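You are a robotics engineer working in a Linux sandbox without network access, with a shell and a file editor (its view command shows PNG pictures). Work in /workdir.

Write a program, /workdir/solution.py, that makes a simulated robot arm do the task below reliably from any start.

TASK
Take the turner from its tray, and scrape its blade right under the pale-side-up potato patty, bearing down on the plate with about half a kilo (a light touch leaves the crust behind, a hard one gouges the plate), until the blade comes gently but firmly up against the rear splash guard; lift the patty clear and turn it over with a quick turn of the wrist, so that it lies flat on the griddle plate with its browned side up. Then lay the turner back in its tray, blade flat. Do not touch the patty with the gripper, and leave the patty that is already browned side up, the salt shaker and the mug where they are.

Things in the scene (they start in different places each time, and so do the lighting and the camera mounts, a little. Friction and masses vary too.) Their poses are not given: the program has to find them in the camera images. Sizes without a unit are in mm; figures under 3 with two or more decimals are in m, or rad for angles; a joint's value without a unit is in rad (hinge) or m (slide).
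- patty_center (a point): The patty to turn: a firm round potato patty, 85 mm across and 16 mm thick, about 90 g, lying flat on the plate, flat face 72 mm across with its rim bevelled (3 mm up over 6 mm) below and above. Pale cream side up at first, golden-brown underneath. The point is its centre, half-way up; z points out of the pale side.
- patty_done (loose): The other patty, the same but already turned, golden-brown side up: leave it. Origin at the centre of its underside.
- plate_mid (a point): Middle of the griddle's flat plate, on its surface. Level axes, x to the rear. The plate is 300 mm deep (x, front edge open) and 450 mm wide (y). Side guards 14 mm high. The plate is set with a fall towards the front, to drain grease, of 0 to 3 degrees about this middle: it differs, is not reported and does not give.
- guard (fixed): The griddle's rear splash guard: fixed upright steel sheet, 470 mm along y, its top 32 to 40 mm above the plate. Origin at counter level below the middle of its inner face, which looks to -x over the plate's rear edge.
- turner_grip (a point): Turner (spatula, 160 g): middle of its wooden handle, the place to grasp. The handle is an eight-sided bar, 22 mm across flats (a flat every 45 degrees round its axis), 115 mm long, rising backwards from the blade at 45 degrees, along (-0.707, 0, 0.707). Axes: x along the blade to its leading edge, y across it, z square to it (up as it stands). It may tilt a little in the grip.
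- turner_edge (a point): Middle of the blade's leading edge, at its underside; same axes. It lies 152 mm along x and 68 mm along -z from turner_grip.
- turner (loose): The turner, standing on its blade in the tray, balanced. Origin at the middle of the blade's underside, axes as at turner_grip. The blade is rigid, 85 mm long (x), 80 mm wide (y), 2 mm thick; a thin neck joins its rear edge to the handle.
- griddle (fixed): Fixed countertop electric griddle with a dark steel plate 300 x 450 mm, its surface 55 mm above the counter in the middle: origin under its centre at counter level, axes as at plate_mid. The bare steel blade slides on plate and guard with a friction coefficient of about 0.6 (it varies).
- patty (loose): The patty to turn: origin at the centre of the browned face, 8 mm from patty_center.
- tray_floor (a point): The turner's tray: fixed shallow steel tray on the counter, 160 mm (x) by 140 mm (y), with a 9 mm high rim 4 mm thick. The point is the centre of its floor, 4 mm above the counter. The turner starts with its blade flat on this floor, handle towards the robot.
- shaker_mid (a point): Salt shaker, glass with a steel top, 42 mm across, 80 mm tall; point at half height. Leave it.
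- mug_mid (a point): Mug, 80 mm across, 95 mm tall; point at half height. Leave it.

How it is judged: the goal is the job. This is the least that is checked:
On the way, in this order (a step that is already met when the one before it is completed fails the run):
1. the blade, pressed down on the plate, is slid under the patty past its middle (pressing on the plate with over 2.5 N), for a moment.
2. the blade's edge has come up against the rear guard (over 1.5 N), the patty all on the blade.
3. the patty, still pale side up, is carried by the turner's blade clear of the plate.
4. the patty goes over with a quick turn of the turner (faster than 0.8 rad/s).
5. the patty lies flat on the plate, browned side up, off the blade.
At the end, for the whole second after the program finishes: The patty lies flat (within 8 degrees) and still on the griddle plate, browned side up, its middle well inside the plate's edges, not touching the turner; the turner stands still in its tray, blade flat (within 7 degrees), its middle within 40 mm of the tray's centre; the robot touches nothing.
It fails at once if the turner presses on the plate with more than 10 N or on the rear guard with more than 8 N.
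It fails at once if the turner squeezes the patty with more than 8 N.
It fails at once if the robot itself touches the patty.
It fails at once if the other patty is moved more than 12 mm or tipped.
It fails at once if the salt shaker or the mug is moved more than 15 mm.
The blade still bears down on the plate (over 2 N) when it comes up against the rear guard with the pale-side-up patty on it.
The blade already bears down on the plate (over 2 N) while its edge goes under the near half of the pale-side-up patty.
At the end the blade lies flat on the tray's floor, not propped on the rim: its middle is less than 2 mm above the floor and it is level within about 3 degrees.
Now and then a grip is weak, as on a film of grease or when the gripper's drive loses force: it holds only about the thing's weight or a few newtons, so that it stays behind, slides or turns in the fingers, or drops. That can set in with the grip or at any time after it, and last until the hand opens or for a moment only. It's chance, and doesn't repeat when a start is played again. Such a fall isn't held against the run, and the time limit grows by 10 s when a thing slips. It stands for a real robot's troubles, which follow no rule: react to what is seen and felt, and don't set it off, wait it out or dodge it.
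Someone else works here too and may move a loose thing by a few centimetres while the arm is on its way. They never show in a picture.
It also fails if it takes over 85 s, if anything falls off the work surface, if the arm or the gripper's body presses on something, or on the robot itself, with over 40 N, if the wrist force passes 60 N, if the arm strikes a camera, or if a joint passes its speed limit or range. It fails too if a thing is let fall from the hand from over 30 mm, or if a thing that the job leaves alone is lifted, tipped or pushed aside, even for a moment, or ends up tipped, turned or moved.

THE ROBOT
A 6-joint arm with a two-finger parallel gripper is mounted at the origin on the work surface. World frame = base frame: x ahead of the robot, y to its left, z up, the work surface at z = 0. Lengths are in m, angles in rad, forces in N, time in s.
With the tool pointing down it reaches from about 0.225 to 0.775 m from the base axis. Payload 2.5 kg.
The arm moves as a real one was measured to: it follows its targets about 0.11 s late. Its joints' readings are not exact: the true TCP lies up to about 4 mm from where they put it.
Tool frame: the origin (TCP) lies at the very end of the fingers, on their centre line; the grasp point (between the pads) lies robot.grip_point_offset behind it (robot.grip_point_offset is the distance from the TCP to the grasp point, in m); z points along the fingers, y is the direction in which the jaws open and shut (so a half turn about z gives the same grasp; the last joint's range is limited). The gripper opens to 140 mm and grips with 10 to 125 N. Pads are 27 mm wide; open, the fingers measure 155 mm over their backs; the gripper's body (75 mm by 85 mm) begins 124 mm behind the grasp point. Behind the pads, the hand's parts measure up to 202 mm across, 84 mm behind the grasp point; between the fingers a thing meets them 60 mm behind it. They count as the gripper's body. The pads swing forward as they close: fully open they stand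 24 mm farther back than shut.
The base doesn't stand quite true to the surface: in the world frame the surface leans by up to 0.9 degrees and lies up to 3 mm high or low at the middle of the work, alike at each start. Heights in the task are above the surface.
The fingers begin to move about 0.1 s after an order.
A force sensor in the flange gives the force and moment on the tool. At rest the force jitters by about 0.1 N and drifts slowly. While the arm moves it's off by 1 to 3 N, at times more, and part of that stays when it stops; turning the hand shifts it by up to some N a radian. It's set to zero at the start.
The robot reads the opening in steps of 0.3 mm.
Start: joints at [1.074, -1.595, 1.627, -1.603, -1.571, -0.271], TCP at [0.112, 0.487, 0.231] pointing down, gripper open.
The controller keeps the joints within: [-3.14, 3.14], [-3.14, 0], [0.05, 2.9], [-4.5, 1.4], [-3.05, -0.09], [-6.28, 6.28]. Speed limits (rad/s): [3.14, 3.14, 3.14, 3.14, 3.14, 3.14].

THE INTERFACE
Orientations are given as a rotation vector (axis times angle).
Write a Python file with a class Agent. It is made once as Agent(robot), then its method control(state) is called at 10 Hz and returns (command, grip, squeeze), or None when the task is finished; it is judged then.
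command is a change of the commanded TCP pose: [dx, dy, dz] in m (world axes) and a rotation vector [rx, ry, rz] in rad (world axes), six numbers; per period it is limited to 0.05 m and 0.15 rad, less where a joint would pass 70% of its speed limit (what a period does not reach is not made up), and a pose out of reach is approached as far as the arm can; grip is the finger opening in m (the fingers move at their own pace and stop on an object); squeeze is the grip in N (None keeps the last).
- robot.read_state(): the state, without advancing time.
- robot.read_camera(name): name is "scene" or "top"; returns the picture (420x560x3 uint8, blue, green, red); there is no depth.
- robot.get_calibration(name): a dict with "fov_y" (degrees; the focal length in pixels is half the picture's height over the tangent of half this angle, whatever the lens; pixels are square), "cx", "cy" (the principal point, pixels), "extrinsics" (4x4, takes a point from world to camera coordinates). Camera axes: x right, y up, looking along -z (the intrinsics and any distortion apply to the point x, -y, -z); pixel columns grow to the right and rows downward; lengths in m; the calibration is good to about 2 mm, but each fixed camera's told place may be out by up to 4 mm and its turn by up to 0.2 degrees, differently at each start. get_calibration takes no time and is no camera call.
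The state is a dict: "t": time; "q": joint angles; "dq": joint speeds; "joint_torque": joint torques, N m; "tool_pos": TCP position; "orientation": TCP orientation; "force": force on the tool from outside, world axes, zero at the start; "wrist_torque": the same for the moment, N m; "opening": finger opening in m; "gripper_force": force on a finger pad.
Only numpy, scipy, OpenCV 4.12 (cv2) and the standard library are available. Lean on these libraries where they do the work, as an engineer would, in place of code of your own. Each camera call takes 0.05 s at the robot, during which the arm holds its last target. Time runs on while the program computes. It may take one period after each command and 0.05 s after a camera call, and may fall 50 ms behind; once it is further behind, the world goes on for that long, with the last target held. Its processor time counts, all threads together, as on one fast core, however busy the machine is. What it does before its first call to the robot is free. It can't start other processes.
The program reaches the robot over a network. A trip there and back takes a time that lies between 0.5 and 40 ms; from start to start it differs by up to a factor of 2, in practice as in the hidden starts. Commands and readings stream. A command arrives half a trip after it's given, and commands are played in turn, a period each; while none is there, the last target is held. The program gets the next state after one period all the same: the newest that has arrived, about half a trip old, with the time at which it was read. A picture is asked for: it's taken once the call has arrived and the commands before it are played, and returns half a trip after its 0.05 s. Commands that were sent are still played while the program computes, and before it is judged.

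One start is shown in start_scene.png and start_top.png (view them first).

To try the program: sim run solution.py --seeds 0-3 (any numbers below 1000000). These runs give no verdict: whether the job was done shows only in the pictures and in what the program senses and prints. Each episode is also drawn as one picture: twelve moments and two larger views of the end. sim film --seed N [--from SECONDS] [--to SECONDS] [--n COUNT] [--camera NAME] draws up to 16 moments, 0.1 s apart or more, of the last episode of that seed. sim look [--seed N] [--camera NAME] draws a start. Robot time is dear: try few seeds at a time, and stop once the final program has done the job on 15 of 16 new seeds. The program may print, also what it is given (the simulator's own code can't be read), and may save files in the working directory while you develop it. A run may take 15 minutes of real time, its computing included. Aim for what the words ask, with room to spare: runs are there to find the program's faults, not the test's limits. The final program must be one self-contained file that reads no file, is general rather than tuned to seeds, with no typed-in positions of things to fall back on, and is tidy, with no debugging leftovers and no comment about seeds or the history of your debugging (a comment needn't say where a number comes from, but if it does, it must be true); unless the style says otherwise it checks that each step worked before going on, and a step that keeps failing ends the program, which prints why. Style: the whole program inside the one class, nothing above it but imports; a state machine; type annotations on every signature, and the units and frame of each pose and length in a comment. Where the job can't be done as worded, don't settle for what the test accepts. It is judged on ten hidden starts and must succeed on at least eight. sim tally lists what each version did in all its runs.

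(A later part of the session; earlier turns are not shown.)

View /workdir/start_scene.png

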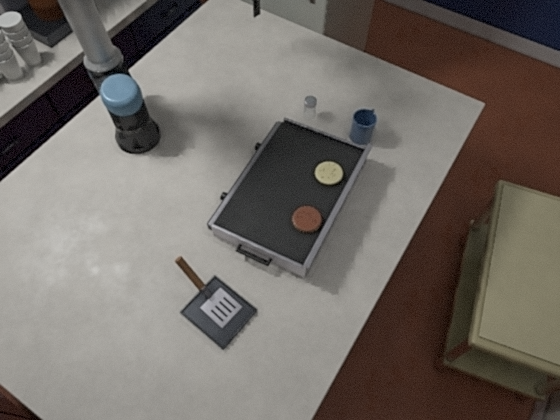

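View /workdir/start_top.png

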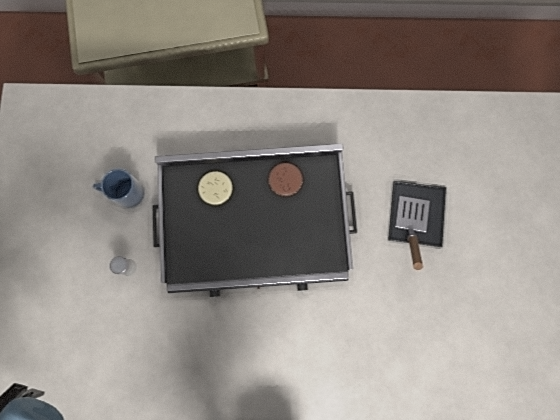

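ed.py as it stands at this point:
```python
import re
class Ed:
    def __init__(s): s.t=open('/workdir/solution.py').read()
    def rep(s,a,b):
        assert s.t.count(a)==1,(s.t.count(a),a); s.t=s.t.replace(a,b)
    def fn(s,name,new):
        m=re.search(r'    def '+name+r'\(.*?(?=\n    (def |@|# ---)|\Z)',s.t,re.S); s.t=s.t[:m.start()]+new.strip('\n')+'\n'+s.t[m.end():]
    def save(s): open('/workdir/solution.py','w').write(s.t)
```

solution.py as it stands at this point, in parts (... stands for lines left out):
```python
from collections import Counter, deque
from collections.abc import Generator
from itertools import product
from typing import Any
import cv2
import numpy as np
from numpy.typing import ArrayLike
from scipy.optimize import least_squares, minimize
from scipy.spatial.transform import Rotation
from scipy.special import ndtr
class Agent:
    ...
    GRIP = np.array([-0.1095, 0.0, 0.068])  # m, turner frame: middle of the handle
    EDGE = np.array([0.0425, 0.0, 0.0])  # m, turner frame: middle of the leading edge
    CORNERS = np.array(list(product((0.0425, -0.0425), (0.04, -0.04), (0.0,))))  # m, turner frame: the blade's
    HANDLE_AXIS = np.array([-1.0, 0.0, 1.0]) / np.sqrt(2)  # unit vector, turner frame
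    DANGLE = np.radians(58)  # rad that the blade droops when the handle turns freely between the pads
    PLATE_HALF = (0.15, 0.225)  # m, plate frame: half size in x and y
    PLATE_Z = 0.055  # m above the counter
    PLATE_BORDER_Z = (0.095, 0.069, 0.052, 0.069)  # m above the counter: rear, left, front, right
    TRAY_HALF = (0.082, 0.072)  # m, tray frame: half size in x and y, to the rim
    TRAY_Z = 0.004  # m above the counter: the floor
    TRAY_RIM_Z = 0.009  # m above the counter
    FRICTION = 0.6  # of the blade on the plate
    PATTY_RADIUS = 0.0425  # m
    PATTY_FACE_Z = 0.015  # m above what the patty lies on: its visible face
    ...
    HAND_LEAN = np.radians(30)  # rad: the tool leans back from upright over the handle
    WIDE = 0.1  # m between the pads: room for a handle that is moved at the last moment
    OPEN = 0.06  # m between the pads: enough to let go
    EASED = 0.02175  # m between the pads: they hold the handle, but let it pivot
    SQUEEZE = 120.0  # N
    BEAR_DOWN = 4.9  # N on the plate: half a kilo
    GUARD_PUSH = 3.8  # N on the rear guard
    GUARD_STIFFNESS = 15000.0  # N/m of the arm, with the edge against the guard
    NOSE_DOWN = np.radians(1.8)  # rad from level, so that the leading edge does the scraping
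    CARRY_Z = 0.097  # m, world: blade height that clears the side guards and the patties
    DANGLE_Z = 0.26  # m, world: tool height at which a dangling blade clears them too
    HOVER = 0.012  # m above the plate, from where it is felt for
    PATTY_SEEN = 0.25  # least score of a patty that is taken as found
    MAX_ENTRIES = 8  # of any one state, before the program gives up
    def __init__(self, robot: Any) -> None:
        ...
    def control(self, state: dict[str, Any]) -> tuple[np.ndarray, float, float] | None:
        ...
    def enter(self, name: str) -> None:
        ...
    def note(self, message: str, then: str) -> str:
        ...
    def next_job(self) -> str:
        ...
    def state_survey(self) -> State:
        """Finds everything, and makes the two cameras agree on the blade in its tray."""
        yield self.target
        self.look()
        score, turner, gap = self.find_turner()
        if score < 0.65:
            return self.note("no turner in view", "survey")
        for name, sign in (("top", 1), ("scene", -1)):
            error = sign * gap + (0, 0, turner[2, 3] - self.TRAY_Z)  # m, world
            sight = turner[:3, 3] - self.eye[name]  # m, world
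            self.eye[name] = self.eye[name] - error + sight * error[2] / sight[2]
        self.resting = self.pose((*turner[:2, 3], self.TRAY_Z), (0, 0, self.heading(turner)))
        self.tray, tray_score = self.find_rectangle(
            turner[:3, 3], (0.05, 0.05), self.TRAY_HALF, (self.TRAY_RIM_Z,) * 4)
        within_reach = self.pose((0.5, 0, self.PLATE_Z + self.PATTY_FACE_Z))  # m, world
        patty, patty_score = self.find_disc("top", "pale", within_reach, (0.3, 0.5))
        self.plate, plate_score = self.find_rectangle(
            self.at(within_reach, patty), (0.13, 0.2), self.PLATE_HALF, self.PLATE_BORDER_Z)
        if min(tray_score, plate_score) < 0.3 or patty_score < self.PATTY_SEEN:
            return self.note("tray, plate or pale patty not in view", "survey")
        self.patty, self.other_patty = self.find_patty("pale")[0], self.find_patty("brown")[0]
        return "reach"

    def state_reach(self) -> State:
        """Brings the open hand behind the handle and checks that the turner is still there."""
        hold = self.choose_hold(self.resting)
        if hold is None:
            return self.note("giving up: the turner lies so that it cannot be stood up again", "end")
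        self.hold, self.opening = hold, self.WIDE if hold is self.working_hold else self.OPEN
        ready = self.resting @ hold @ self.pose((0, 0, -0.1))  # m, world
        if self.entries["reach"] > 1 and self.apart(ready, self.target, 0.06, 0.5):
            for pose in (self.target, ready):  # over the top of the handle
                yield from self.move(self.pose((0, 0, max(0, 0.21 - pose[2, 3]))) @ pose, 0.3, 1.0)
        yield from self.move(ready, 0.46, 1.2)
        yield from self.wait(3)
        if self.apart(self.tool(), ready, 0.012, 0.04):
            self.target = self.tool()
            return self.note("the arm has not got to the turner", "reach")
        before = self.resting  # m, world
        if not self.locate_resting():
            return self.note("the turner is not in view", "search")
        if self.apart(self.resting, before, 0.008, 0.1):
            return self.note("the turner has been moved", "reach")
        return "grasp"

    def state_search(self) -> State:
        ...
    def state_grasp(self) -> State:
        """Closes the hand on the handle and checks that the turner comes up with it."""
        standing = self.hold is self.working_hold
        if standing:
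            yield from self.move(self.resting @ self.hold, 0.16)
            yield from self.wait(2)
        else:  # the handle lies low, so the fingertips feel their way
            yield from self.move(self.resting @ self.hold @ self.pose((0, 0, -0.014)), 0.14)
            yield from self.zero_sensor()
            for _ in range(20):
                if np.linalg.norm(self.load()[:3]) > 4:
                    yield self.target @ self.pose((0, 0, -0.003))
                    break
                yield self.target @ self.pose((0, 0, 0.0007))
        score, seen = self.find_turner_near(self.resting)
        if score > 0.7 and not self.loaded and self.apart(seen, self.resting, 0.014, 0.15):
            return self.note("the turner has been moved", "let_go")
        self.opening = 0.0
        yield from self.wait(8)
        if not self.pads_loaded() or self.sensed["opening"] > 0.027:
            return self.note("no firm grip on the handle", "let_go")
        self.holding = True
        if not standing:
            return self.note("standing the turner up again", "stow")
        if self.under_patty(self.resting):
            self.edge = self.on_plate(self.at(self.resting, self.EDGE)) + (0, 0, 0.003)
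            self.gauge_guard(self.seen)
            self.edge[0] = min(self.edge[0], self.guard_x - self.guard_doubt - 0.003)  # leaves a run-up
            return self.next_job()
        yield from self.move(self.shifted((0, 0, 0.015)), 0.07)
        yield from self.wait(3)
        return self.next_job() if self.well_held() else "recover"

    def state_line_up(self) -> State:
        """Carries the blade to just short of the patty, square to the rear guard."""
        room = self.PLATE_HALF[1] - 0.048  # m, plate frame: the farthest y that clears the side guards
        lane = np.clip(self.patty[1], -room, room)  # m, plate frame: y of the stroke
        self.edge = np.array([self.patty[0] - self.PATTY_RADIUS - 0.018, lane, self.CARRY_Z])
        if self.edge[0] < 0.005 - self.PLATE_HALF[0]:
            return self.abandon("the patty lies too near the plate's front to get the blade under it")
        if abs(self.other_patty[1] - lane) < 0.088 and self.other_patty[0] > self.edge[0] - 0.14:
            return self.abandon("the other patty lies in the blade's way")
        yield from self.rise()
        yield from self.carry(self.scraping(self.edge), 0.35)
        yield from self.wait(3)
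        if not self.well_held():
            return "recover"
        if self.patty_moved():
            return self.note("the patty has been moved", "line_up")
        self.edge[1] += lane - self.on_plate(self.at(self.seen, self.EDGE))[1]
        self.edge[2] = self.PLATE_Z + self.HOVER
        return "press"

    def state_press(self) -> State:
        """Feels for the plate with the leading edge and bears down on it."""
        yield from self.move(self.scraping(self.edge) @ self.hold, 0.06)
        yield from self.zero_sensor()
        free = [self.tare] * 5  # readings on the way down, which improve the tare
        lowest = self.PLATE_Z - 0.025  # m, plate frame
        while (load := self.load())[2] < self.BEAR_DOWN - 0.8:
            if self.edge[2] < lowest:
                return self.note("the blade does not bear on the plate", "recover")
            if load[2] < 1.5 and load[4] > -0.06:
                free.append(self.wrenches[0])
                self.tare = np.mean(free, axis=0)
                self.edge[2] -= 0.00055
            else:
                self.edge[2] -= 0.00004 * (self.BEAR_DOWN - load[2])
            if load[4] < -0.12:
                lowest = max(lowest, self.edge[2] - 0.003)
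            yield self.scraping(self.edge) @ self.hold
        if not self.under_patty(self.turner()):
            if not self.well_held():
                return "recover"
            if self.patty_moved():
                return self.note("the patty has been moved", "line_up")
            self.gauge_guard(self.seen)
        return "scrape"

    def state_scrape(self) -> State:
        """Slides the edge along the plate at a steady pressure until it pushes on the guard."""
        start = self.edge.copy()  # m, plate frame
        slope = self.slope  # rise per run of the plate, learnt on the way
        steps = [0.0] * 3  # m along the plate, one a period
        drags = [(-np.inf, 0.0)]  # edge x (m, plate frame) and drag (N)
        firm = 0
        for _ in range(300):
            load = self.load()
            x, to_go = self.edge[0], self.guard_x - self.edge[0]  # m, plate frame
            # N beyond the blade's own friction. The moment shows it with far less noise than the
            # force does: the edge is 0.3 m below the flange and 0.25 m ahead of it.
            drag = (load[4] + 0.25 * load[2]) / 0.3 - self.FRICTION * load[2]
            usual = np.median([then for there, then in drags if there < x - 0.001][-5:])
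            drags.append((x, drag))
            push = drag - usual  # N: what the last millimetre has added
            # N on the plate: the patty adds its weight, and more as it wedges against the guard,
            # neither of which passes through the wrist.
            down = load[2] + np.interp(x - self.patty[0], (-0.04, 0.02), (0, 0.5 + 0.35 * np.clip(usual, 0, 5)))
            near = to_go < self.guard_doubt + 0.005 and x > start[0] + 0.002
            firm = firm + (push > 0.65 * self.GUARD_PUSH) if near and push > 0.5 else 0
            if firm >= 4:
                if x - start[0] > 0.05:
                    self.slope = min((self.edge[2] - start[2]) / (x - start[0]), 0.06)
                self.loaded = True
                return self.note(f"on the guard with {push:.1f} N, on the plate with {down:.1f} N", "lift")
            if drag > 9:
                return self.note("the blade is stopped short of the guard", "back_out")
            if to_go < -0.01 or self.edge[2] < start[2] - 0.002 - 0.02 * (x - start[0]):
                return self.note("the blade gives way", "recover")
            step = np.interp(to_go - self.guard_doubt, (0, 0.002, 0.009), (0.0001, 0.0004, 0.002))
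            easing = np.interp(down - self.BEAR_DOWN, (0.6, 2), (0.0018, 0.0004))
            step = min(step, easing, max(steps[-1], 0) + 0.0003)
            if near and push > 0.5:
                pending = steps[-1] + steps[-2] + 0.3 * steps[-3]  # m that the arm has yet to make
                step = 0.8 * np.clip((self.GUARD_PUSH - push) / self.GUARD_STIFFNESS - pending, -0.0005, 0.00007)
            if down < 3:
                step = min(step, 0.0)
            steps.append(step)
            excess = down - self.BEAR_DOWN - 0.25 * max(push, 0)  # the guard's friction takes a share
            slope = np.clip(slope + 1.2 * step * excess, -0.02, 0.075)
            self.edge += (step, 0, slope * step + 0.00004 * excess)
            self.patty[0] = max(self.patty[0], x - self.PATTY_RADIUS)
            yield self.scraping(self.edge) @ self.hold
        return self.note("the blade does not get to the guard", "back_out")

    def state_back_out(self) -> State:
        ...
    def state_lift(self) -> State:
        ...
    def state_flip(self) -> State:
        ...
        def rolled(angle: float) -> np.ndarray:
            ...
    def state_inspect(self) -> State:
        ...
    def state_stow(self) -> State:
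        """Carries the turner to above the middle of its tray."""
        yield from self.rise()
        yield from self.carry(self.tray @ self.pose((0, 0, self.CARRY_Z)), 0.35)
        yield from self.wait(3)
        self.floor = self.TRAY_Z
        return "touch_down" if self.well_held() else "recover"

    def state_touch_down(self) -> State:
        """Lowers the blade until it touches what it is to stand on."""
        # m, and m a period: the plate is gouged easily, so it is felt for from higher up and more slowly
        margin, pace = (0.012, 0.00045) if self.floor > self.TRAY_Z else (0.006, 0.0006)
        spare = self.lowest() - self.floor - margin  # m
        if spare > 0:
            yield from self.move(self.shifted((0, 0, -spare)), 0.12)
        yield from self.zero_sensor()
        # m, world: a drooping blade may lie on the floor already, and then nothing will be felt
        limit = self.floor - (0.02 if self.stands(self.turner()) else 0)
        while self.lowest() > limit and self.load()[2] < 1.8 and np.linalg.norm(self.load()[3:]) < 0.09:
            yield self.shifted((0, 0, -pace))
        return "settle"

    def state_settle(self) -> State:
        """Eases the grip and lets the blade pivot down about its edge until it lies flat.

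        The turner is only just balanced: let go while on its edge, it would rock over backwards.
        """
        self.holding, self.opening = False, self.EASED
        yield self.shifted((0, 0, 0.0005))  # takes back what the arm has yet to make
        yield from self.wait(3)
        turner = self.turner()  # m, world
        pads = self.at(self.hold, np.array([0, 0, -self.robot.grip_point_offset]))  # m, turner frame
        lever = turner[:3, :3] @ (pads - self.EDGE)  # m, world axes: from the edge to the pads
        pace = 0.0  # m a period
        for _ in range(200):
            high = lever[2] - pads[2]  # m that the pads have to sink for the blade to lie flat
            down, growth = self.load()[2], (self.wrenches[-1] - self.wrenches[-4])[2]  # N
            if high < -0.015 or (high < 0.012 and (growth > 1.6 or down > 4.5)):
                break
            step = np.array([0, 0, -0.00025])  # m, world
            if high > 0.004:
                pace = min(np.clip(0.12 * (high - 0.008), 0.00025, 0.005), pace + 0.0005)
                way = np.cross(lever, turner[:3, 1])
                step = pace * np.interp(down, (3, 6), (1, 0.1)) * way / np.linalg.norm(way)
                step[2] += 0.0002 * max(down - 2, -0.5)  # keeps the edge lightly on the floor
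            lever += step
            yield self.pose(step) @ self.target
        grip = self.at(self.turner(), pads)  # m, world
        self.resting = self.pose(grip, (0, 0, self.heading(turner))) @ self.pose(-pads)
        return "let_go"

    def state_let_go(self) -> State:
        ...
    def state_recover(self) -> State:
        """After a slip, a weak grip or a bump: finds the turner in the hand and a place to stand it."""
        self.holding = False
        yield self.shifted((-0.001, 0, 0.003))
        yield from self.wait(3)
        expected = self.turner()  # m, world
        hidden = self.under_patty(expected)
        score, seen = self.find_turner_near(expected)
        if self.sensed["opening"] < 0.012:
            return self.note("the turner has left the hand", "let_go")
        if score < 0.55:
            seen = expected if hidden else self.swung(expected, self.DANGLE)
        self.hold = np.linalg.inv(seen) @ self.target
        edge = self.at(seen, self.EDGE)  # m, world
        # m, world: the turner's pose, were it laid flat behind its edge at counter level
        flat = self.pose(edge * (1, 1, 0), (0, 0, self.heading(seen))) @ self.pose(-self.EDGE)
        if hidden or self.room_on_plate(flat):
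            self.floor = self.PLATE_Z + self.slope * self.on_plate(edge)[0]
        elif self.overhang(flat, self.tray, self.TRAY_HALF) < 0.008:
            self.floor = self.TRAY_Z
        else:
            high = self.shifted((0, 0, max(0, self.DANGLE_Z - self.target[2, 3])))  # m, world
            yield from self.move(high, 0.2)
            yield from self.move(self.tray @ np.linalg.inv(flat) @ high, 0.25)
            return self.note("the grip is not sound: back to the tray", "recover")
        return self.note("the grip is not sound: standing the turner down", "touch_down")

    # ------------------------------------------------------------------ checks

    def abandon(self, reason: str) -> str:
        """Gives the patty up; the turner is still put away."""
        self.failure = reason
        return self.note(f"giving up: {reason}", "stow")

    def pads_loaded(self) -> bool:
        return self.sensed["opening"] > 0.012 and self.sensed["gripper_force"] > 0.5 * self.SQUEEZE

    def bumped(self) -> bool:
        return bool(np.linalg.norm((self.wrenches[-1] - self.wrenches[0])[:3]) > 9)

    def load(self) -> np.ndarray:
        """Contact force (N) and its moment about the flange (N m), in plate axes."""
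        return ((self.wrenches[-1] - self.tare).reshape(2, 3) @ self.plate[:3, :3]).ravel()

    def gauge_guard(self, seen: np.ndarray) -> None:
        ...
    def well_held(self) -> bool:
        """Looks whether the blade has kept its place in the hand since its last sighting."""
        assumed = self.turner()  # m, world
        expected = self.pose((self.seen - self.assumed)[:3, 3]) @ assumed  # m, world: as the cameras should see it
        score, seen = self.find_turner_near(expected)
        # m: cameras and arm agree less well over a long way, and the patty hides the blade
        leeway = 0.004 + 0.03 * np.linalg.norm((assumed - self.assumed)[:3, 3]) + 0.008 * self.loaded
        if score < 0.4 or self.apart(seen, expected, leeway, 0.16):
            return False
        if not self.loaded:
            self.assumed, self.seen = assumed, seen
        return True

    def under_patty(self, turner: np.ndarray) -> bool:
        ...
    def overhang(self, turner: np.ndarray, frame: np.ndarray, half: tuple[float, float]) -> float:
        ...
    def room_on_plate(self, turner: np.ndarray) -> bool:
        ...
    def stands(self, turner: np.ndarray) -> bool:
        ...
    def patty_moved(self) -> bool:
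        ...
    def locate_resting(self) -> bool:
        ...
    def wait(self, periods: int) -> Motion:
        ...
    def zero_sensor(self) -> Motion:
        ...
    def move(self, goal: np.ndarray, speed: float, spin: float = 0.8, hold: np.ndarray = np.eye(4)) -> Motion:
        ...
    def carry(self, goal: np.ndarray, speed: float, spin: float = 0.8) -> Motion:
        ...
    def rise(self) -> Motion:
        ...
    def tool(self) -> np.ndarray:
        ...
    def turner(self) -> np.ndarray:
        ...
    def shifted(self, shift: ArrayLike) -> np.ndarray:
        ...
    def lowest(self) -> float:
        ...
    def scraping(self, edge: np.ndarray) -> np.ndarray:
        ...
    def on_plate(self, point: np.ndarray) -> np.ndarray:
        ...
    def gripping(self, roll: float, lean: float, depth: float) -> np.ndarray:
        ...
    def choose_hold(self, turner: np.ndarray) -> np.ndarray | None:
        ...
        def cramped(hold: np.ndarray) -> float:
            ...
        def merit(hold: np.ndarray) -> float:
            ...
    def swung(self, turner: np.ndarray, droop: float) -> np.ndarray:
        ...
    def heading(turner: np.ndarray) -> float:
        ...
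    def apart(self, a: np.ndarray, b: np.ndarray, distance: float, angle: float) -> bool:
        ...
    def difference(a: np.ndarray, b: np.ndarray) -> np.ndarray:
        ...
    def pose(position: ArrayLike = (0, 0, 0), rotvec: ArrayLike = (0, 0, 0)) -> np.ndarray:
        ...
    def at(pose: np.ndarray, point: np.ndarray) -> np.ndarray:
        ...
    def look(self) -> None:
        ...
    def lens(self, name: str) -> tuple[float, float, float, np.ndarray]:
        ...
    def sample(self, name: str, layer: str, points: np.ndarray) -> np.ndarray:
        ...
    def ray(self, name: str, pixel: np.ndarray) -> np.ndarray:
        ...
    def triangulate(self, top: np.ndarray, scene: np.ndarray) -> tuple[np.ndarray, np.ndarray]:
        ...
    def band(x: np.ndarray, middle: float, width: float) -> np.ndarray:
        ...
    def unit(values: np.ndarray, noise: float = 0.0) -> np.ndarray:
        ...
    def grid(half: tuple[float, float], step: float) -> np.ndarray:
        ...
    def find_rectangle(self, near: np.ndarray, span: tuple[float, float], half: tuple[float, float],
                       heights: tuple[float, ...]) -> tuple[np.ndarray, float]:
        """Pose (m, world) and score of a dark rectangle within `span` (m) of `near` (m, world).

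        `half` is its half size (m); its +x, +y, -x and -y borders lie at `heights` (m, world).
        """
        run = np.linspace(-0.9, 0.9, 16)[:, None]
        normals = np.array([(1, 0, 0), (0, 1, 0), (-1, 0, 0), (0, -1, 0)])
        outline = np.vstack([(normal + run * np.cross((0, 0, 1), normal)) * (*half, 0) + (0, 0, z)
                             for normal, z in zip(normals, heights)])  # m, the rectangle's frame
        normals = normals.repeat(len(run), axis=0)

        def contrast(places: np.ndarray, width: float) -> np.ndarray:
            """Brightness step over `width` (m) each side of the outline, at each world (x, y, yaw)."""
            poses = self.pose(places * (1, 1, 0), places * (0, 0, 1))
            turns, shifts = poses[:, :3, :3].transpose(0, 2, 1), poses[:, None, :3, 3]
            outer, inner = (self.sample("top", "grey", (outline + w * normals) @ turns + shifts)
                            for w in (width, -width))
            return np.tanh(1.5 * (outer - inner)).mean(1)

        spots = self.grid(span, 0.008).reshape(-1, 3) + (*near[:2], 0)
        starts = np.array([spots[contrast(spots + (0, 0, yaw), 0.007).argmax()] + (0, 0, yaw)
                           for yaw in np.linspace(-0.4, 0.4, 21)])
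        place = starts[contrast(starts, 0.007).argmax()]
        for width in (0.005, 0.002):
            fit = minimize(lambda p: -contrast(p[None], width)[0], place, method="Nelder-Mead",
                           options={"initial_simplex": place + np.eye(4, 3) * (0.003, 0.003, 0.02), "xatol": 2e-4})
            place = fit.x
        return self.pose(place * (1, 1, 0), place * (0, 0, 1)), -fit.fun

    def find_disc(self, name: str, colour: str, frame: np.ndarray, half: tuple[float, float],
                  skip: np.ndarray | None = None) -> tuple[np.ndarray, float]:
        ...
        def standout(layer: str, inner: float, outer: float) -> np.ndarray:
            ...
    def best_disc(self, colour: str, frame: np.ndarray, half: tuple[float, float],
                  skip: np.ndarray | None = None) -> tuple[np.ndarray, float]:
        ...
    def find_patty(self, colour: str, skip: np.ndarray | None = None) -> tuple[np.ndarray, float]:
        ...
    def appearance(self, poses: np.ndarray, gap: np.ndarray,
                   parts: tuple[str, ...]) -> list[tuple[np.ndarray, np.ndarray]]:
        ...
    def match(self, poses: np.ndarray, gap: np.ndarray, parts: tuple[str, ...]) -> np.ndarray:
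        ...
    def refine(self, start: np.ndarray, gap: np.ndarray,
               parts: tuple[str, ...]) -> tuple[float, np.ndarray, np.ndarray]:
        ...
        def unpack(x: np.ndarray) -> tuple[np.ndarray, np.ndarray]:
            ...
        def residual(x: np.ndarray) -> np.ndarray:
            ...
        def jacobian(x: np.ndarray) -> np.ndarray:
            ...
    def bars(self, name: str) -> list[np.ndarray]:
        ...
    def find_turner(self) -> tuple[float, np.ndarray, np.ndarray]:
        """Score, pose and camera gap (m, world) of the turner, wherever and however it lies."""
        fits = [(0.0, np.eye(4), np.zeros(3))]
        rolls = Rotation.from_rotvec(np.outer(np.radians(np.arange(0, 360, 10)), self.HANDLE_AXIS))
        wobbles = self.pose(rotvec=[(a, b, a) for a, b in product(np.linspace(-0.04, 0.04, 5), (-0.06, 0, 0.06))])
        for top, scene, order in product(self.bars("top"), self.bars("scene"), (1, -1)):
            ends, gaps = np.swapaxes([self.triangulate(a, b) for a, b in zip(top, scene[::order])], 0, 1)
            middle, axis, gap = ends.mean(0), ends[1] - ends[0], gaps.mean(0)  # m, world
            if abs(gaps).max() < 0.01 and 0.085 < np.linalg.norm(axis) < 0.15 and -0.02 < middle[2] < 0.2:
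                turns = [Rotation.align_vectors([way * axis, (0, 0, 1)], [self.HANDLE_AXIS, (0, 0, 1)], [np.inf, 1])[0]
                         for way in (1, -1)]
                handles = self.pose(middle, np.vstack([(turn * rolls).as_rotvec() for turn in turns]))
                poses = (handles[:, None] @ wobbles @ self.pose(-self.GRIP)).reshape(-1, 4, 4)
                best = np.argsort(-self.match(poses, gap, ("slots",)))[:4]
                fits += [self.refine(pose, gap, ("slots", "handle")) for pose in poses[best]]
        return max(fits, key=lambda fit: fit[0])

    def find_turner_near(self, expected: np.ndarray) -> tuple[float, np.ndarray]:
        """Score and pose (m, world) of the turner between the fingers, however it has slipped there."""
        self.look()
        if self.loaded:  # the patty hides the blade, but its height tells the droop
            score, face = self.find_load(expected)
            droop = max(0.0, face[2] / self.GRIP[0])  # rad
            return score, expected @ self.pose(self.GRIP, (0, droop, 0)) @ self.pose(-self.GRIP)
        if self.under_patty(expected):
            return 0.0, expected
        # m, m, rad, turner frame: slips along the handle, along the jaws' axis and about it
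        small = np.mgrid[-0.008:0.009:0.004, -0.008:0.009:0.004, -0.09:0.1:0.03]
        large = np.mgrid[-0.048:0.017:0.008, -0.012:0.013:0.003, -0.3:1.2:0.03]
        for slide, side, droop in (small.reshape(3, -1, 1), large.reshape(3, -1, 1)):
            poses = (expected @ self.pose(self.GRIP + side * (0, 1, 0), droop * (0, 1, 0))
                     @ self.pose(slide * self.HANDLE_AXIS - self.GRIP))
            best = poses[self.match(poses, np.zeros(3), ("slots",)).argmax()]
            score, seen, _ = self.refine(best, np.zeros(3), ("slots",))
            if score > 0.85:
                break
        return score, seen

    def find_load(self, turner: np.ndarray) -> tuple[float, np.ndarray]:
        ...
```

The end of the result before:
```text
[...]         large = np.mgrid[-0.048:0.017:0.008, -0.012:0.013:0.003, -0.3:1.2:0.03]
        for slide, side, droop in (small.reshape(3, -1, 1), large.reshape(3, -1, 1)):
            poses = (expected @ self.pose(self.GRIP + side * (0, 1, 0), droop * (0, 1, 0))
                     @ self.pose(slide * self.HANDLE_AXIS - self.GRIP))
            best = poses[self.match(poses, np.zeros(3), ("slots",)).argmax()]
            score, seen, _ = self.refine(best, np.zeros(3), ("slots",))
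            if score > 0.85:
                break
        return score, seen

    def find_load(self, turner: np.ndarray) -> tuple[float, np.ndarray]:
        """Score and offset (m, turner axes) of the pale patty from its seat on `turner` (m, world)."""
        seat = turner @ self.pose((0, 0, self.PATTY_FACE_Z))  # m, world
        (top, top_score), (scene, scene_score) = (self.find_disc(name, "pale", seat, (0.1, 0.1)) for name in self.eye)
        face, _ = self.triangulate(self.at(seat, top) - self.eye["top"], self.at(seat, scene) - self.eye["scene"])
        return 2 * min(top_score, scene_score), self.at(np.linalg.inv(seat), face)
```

```bash
cd /workdir; python3 - <<'E'
import pickle,numpy as np
L=pickle.load(open('d/a401.pkl','rb'))[0]
for l in sorted([l for l in L if l['t']>13],key=lambda l:-np.linalg.norm(l['ld'][:3]))[:3]: print(l['t'],l['tag'],l['ld'][:3].round(1))
from ed import *
e=Ed()
e.rep('''        self.floor = self.TRAY_Z
        return "touch_down" if self.well_held() else "recover"''','''        if not self.well_held():
            return "recover"
        self.hold = self.pose((0, 0, (self.assumed - self.seen)[2, 3])) @ self.hold  # the height as seen
        self.floor = self.TRAY_Z
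        return "touch_down"''')
e.rep("(0.006, 0.0006)","(0.007, 0.0006)")
e.rep("if high < -0.015 or (high < 0.012 and (growth > 1.6 or down > 4.5)):","if high < -0.008 or (high < 0 and down > 3) or (high < 0.012 and (growth > 1.6 or down > 4.5)):")
e.rep("0.25 * max(push, 0)","0.15 * max(push, 0)")
e.rep("abs(gaps).max() < 0.01 ","abs(gaps).max() < 0.012 ")
e.rep("        firm = 0\n","        firm = 0  # readings of a firm push since the guard was met\n")
e.rep('''            step = np.interp(to_go''','''
            # m: the stroke slows to a creep before the guard, and while it bears down too hard
            step = np.interp(to_go''')
e.rep("            near = to_go","\n            near = to_go")
e.rep("score, turner, gap = self.find_turner()\n","score, turner, gap = self.find_turner()  # m, world\n")
e.rep("self.find_turner_near(self.resting)\n","self.find_turner_near(self.resting)  # m, world\n")
e.t=e.t.replace("= self.find_turner_near(expected)\n","= self.find_turner_near(expected)  # m, world\n")
e.rep("hold = self.choose_hold(self.resting)\n","hold = self.choose_hold(self.resting)  # m, turner frame\n")
e.rep("self.find_load(expected)\n","self.find_load(expected)  # m, turner axes\n")
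e.rep("+ (*near[:2], 0)\n","+ (*near[:2], 0)  # m, world\n")
e.rep("places * (0, 0, 1))\n","places * (0, 0, 1))  # m, world\n")
e.rep(".reshape(-1, 4, 4)\n",".reshape(-1, 4, 4)  # m, world\n")
e.rep("- self.GRIP))\n","- self.GRIP))  # m, world\n")
e.rep("    def pads_loaded(self) -> bool:\n",'    def pads_loaded(self) -> bool:\n        """Whether the jaws squeeze something firmly."""\n')
e.rep("    def bumped(self) -> bool:\n",'    def bumped(self) -> bool:\n        """Whether the wrist force has jumped by more than the arm\'s own motion explains."""\n')
e.save()
E
sim run solution.py --seeds 100-107 | grep -v drawn
```

```text
60.6083 touch_down [-6.4  1.8 12.2]
60.2083 touch_down [-6.1  1.5 12.2]
60.5083 touch_down [-6.3  1.4 12. ]
seed 100: ran (48.47 s, 0.37 s of it while the program computed)
  peaks (forces smoothed over 0.04 s; joint_speed as a share of its limit): {'wrist_N': 8.41, 'joint_speed': 0.57}
  printed:
    29.4 s: on the guard with 2.9 N, on the plate with 6.0 N
    38.4 s: the patty lies browned side up
    47.0 s: finished
seed 101: ran (52.38 s, 0.45 s of it while the program computed)
  peaks (forces smoothed over 0.04 s; joint_speed as a share of its limit): {'wrist_N': 9.91, 'joint_speed': 0.53}
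  printed:
    6.7 s: no firm grip on the handle
    33.2 s: on the guard with 2.7 N, on the plate with 5.9 N
    42.3 s: the patty lies browned side up
    50.9 s: finished
seed 102: ran (46.58 s, 0.42 s of it while the program computed)
  peaks (forces smoothed over 0.04 s; joint_speed as a share of its limit): {'wrist_N': 8.42, 'joint_speed': 0.59}
  printed:
    27.3 s: on the guard with 3.2 N, on the plate with 6.6 N
    36.1 s: the patty lies browned side up
    45.1 s: finished
seed 103: ran (48.68 s, 0.4 s of it while the program computed)
  peaks (forces smoothed over 0.04 s; joint_speed as a share of its limit): {'wrist_N': 8.91, 'joint_speed': 0.58}
  printed:
    29.6 s: on the guard with 2.8 N, on the plate with 6.0 N
    38.3 s: the patty lies browned side up
    47.2 s: finished
seed 104: ran (58.03 s, 0.39 s of it while the program computed)
  peaks (forces smoothed over 0.04 s; joint_speed as a share of its limit): {'wrist_N': 10.71, 'joint_speed': 0.57}
  printed:
    6.5 s: no firm grip on the handle
    11.8 s: no firm grip on the handle
    38.9 s: on the guard with 2.7 N, on the plate with 6.1 N
    47.9 s: the patty lies browned side up
    56.6 s: finished
seed 105: ran (54.33 s, 0.37 s of it while the program computed)
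  peaks (forces smoothed over 0.04 s; joint_speed as a share of its limit): {'wrist_N': 9.06, 'joint_speed': 0.57}
  printed:
    7.1 s: the grip is not sound: standing the turner down
    35.3 s: on the guard with 2.8 N, on the plate with 6.0 N
    44.1 s: the patty lies browned side up
    52.9 s: finished
seed 106: ran (46.44 s, 0.34 s of it while the program computed)
  peaks (forces smoothed over 0.04 s; joint_speed as a share of its limit): {'wrist_N': 9.72, 'joint_speed': 0.53}
  printed:
    27.3 s: on the guard with 3.1 N, on the plate with 7.0 N
    36.4 s: the patty lies browned side up
    45.0 s: finished
seed 107: ran (47.47 s, 0.38 s of it while the program computed)
  peaks (forces smoothed over 0.04 s; joint_speed as a share of its limit): {'wrist_N': 10.31, 'joint_speed': 0.54}
  printed:
    28.7 s: on the guard with 2.7 N, on the plate with 5.8 N
    37.7 s: the patty lies browned side up
    46.0 s: finished
8 run
```

```bash
cd /workdir; sim run solution.py --seeds 108-115 | grep -v drawn; sim tally | tail -4; python3 - <<'E'
import cv2,glob,numpy as np
T=[]
for s in range(100,116):
    im=cv2.imread(glob.glob(f'pics/film_*_{s}.png')[0])[675:,:600][120:360,70:560].copy();cv2.putText(im,str(s),(5,20),0,.7,(0,0,200),2);T.append(im)
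cv2.imwrite('d/ends.png',np.vstack([np.hstack(T[i:i+4]) for i in range(0,16,4)]))
E
```

View /workdir/d/ends.png

```text
seed 108: ran (46.83 s, 0.38 s of it while the program computed)
  peaks (forces smoothed over 0.04 s; joint_speed as a share of its limit): {'wrist_N': 8.36, 'joint_speed': 0.57}
  printed:
    28.2 s: on the guard with 2.8 N, on the plate with 6.2 N
    36.9 s: the patty lies browned side up
    45.4 s: finished
seed 109: ran (46.7 s, 0.4 s of it while the program computed)
  peaks (forces smoothed over 0.04 s; joint_speed as a share of its limit): {'wrist_N': 8.9, 'joint_speed': 0.58}
  printed:
    27.5 s: on the guard with 2.7 N, on the plate with 6.3 N
    36.6 s: the patty lies browned side up
    45.3 s: finished
seed 110: ran (47.23 s, 0.38 s of it while the program computed)
  peaks (forces smoothed over 0.04 s; joint_speed as a share of its limit): {'wrist_N': 8.82, 'joint_speed': 0.54}
  printed:
    28.2 s: on the guard with 3.0 N, on the plate with 6.1 N
    37.2 s: the patty lies browned side up
    45.8 s: finished
seed 111: ran (46.88 s, 0.38 s of it while the program computed)
  peaks (forces smoothed over 0.04 s; joint_speed as a share of its limit): {'wrist_N': 8.82, 'joint_speed': 0.58}
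  printed:
    27.8 s: on the guard with 3.3 N, on the plate with 6.8 N
    36.8 s: the patty lies browned side up
    45.4 s: finished
seed 112: ran (52.81 s, 0.4 s of it while the program computed)
  peaks (forces smoothed over 0.04 s; joint_speed as a share of its limit): {'wrist_N': 8.02, 'joint_speed': 0.6}
  printed:
    6.3 s: no firm grip on the handle
    33.6 s: on the guard with 2.6 N, on the plate with 6.0 N
    42.3 s: the patty lies browned side up
    51.4 s: finished
seed 113: ran (49.17 s, 0.36 s of it while the program computed)
  peaks (forces smoothed over 0.04 s; joint_speed as a share of its limit): {'wrist_N': 11.48, 'joint_speed': 0.6}
  printed:
    30.3 s: on the guard with 2.8 N, on the plate with 6.4 N
    39.0 s: the patty lies browned side up
    47.7 s: finished
seed 114: ran (47.1 s, 0.34 s of it while the program computed)
  peaks (forces smoothed over 0.04 s; joint_speed as a share of its limit): {'wrist_N': 8.68, 'joint_speed': 0.57}
  printed:
    28.3 s: on the guard with 2.7 N, on the plate with 6.1 N
    37.0 s: the patty lies browned side up
    45.6 s: finished
seed 115: ran (46.1 s, 0.32 s of it while the program computed)
  peaks (forces smoothed over 0.04 s; joint_speed as a share of its limit): {'wrist_N': 8.58, 'joint_speed': 0.54}
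  printed:
    27.1 s: on the guard with 2.6 N, on the plate with 5.8 N
    36.2 s: the patty lies browned side up
    44.7 s: finished
8 run
version 13, dev.py: 3 runs, on seeds 3,6-7; peak wrist force 10 N, highest fall 13 mm, largest shift of a thing to be left alone 0 mm
version 14, dev.py: 8 runs, on seeds 10-17; peak wrist force 9 N, highest fall 13 mm, largest shift of a thing to be left alone 0 mm
version 15, dev.py: 3 runs, on seeds 10-12; peak wrist force 14 N, highest fall 12 mm, largest shift of a thing to be left alone 0 mm
version 16, solution.py as it stands: 16 runs, on seeds 100-115; peak wrist force 12 N, highest fall 14 mm, largest shift of a thing to be left alone 0 mm
```

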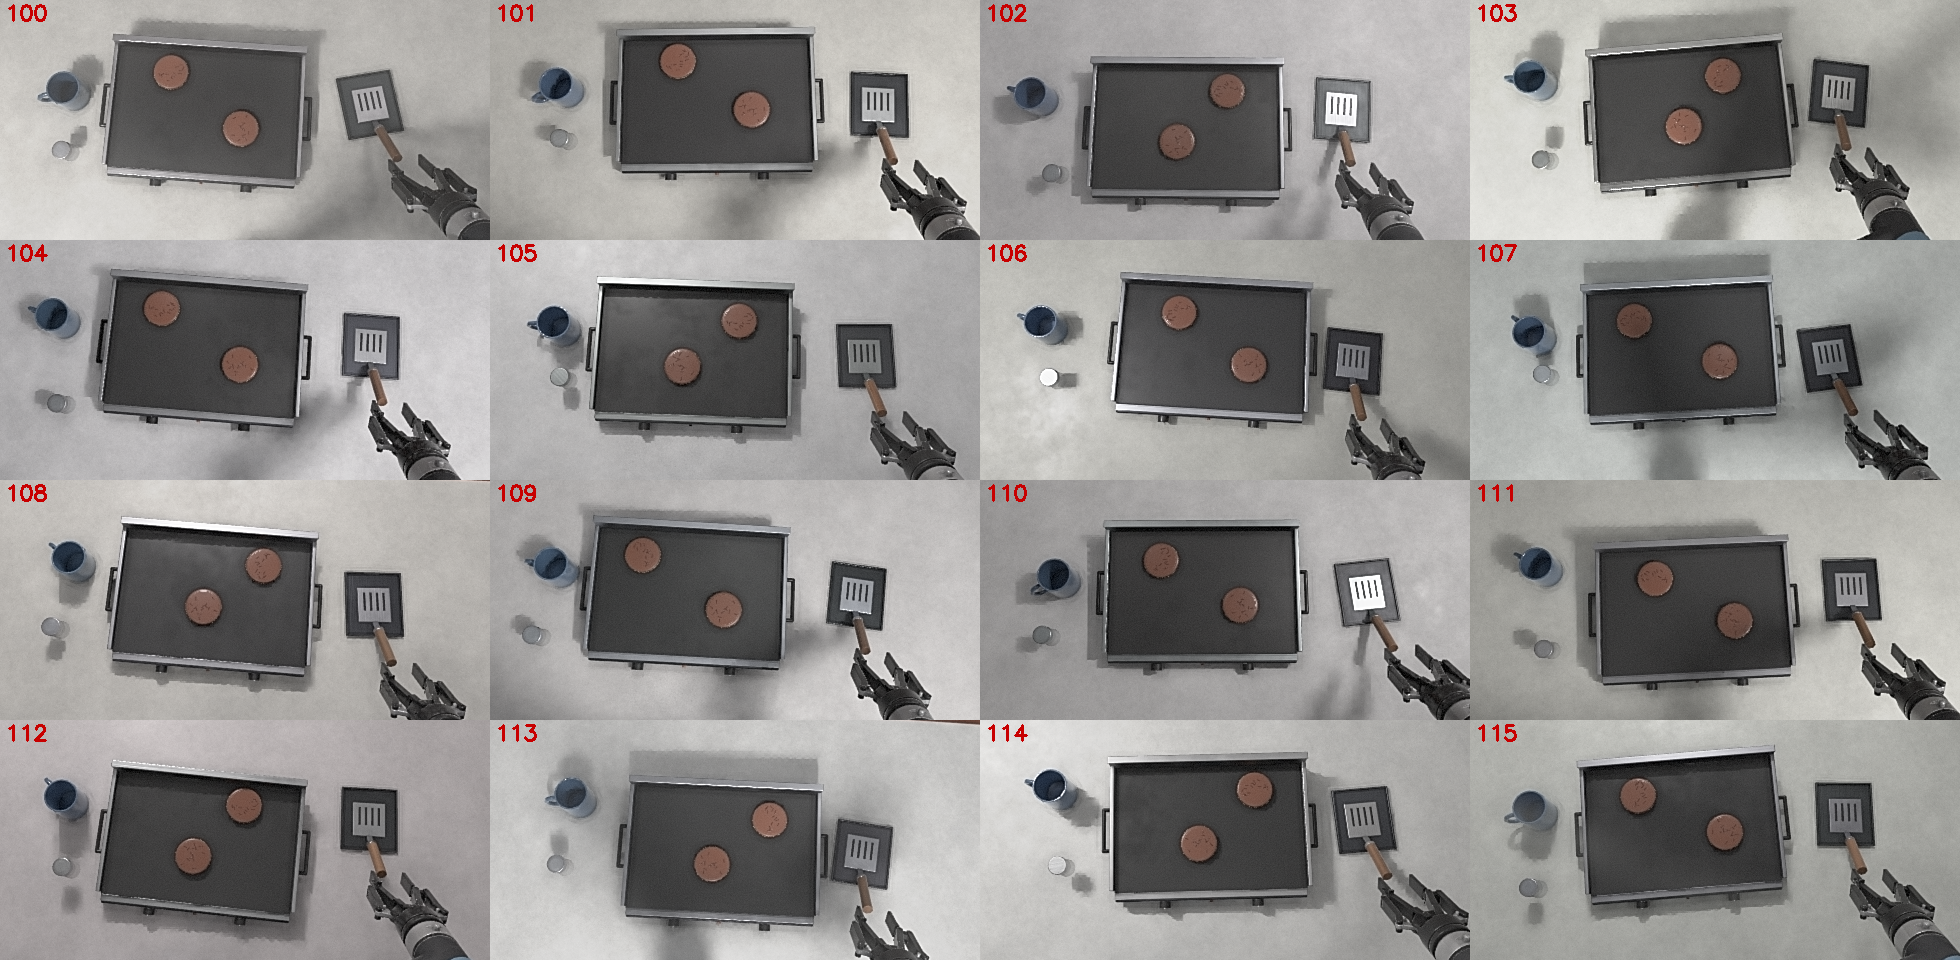

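```bash
cd /workdir; python3 - <<'E'
import ast,re
s=open('solution.py').read();t=ast.parse(s)
print({type(n).__name__ for n in t.body})
F=[f for f in ast.walk(t) if isinstance(f,ast.FunctionDef)]
print('unannotated',[f.name for f in F if f.returns is None or any(a.annotation is None and a.arg!='self' for a in f.args.args)])
print('unused',[n for n in [f.name for f in F if not f.name.startswith(('state_','__'))]+re.findall(r'^    ([A-Z_]+) =',s,re.M) if len(re.findall(r'\b'+n+r'\b',s))<2],re.findall(r'seed|open\(|pickle',s))
E
sim tally
```

```text
{'ImportFrom', 'Import', 'ClassDef'}
unannotated []
unused ['control'] []
versions 1-4: 12 runs
version 5, dev.py: 2 runs, on seeds 0-1; peak wrist force 62 N, highest fall 1 mm, largest shift of a thing to be left alone 0 mm
version 6, dev.py: 1 runs, on seeds 0; peak wrist force 40 N, highest fall 1 mm, largest shift of a thing to be left alone 0 mm
version 7, dev.py: 2 runs, on seeds 1-2; peak wrist force 11 N, highest fall 9 mm, largest shift of a thing to be left alone 0 mm
version 8, dev.py: 5 runs, on seeds 3-7; peak wrist force 10 N, highest fall 13 mm, largest shift of a thing to be left alone 0 mm
version 9, dev.py: 1 runs, on seeds 7; peak wrist force 8 N, highest fall 0 mm, largest shift of a thing to be left alone 0 mm
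version 10, dev.py: 4 runs, on seeds 3-6; peak wrist force 64 N, highest fall 54 mm, largest shift of a thing to be left alone 0 mm
version 11, dev.py: 1 runs, on seeds 3; peak wrist force 9 N, highest fall 10 mm, largest shift of a thing to be left alone 0 mm
version 12, dev.py: 4 runs, on seeds 3-6; peak wrist force 10 N, highest fall 13 mm, largest shift of a thing to be left alone 0 mm
version 13, dev.py: 3 runs, on seeds 3,6-7; peak wrist force 10 N, highest fall 13 mm, largest shift of a thing to be left alone 0 mm
version 14, dev.py: 8 runs, on seeds 10-17; peak wrist force 9 N, highest fall 13 mm, largest shift of a thing to be left alone 0 mm
version 15, dev.py: 3 runs, on seeds 10-12; peak wrist force 14 N, highest fall 12 mm, largest shift of a thing to be left alone 0 mm
version 16, solution.py as it stands: 16 runs, on seeds 100-115; peak wrist force 12 N, highest fall 14 mm, largest shift of a thing to be left alone 0 mm
```

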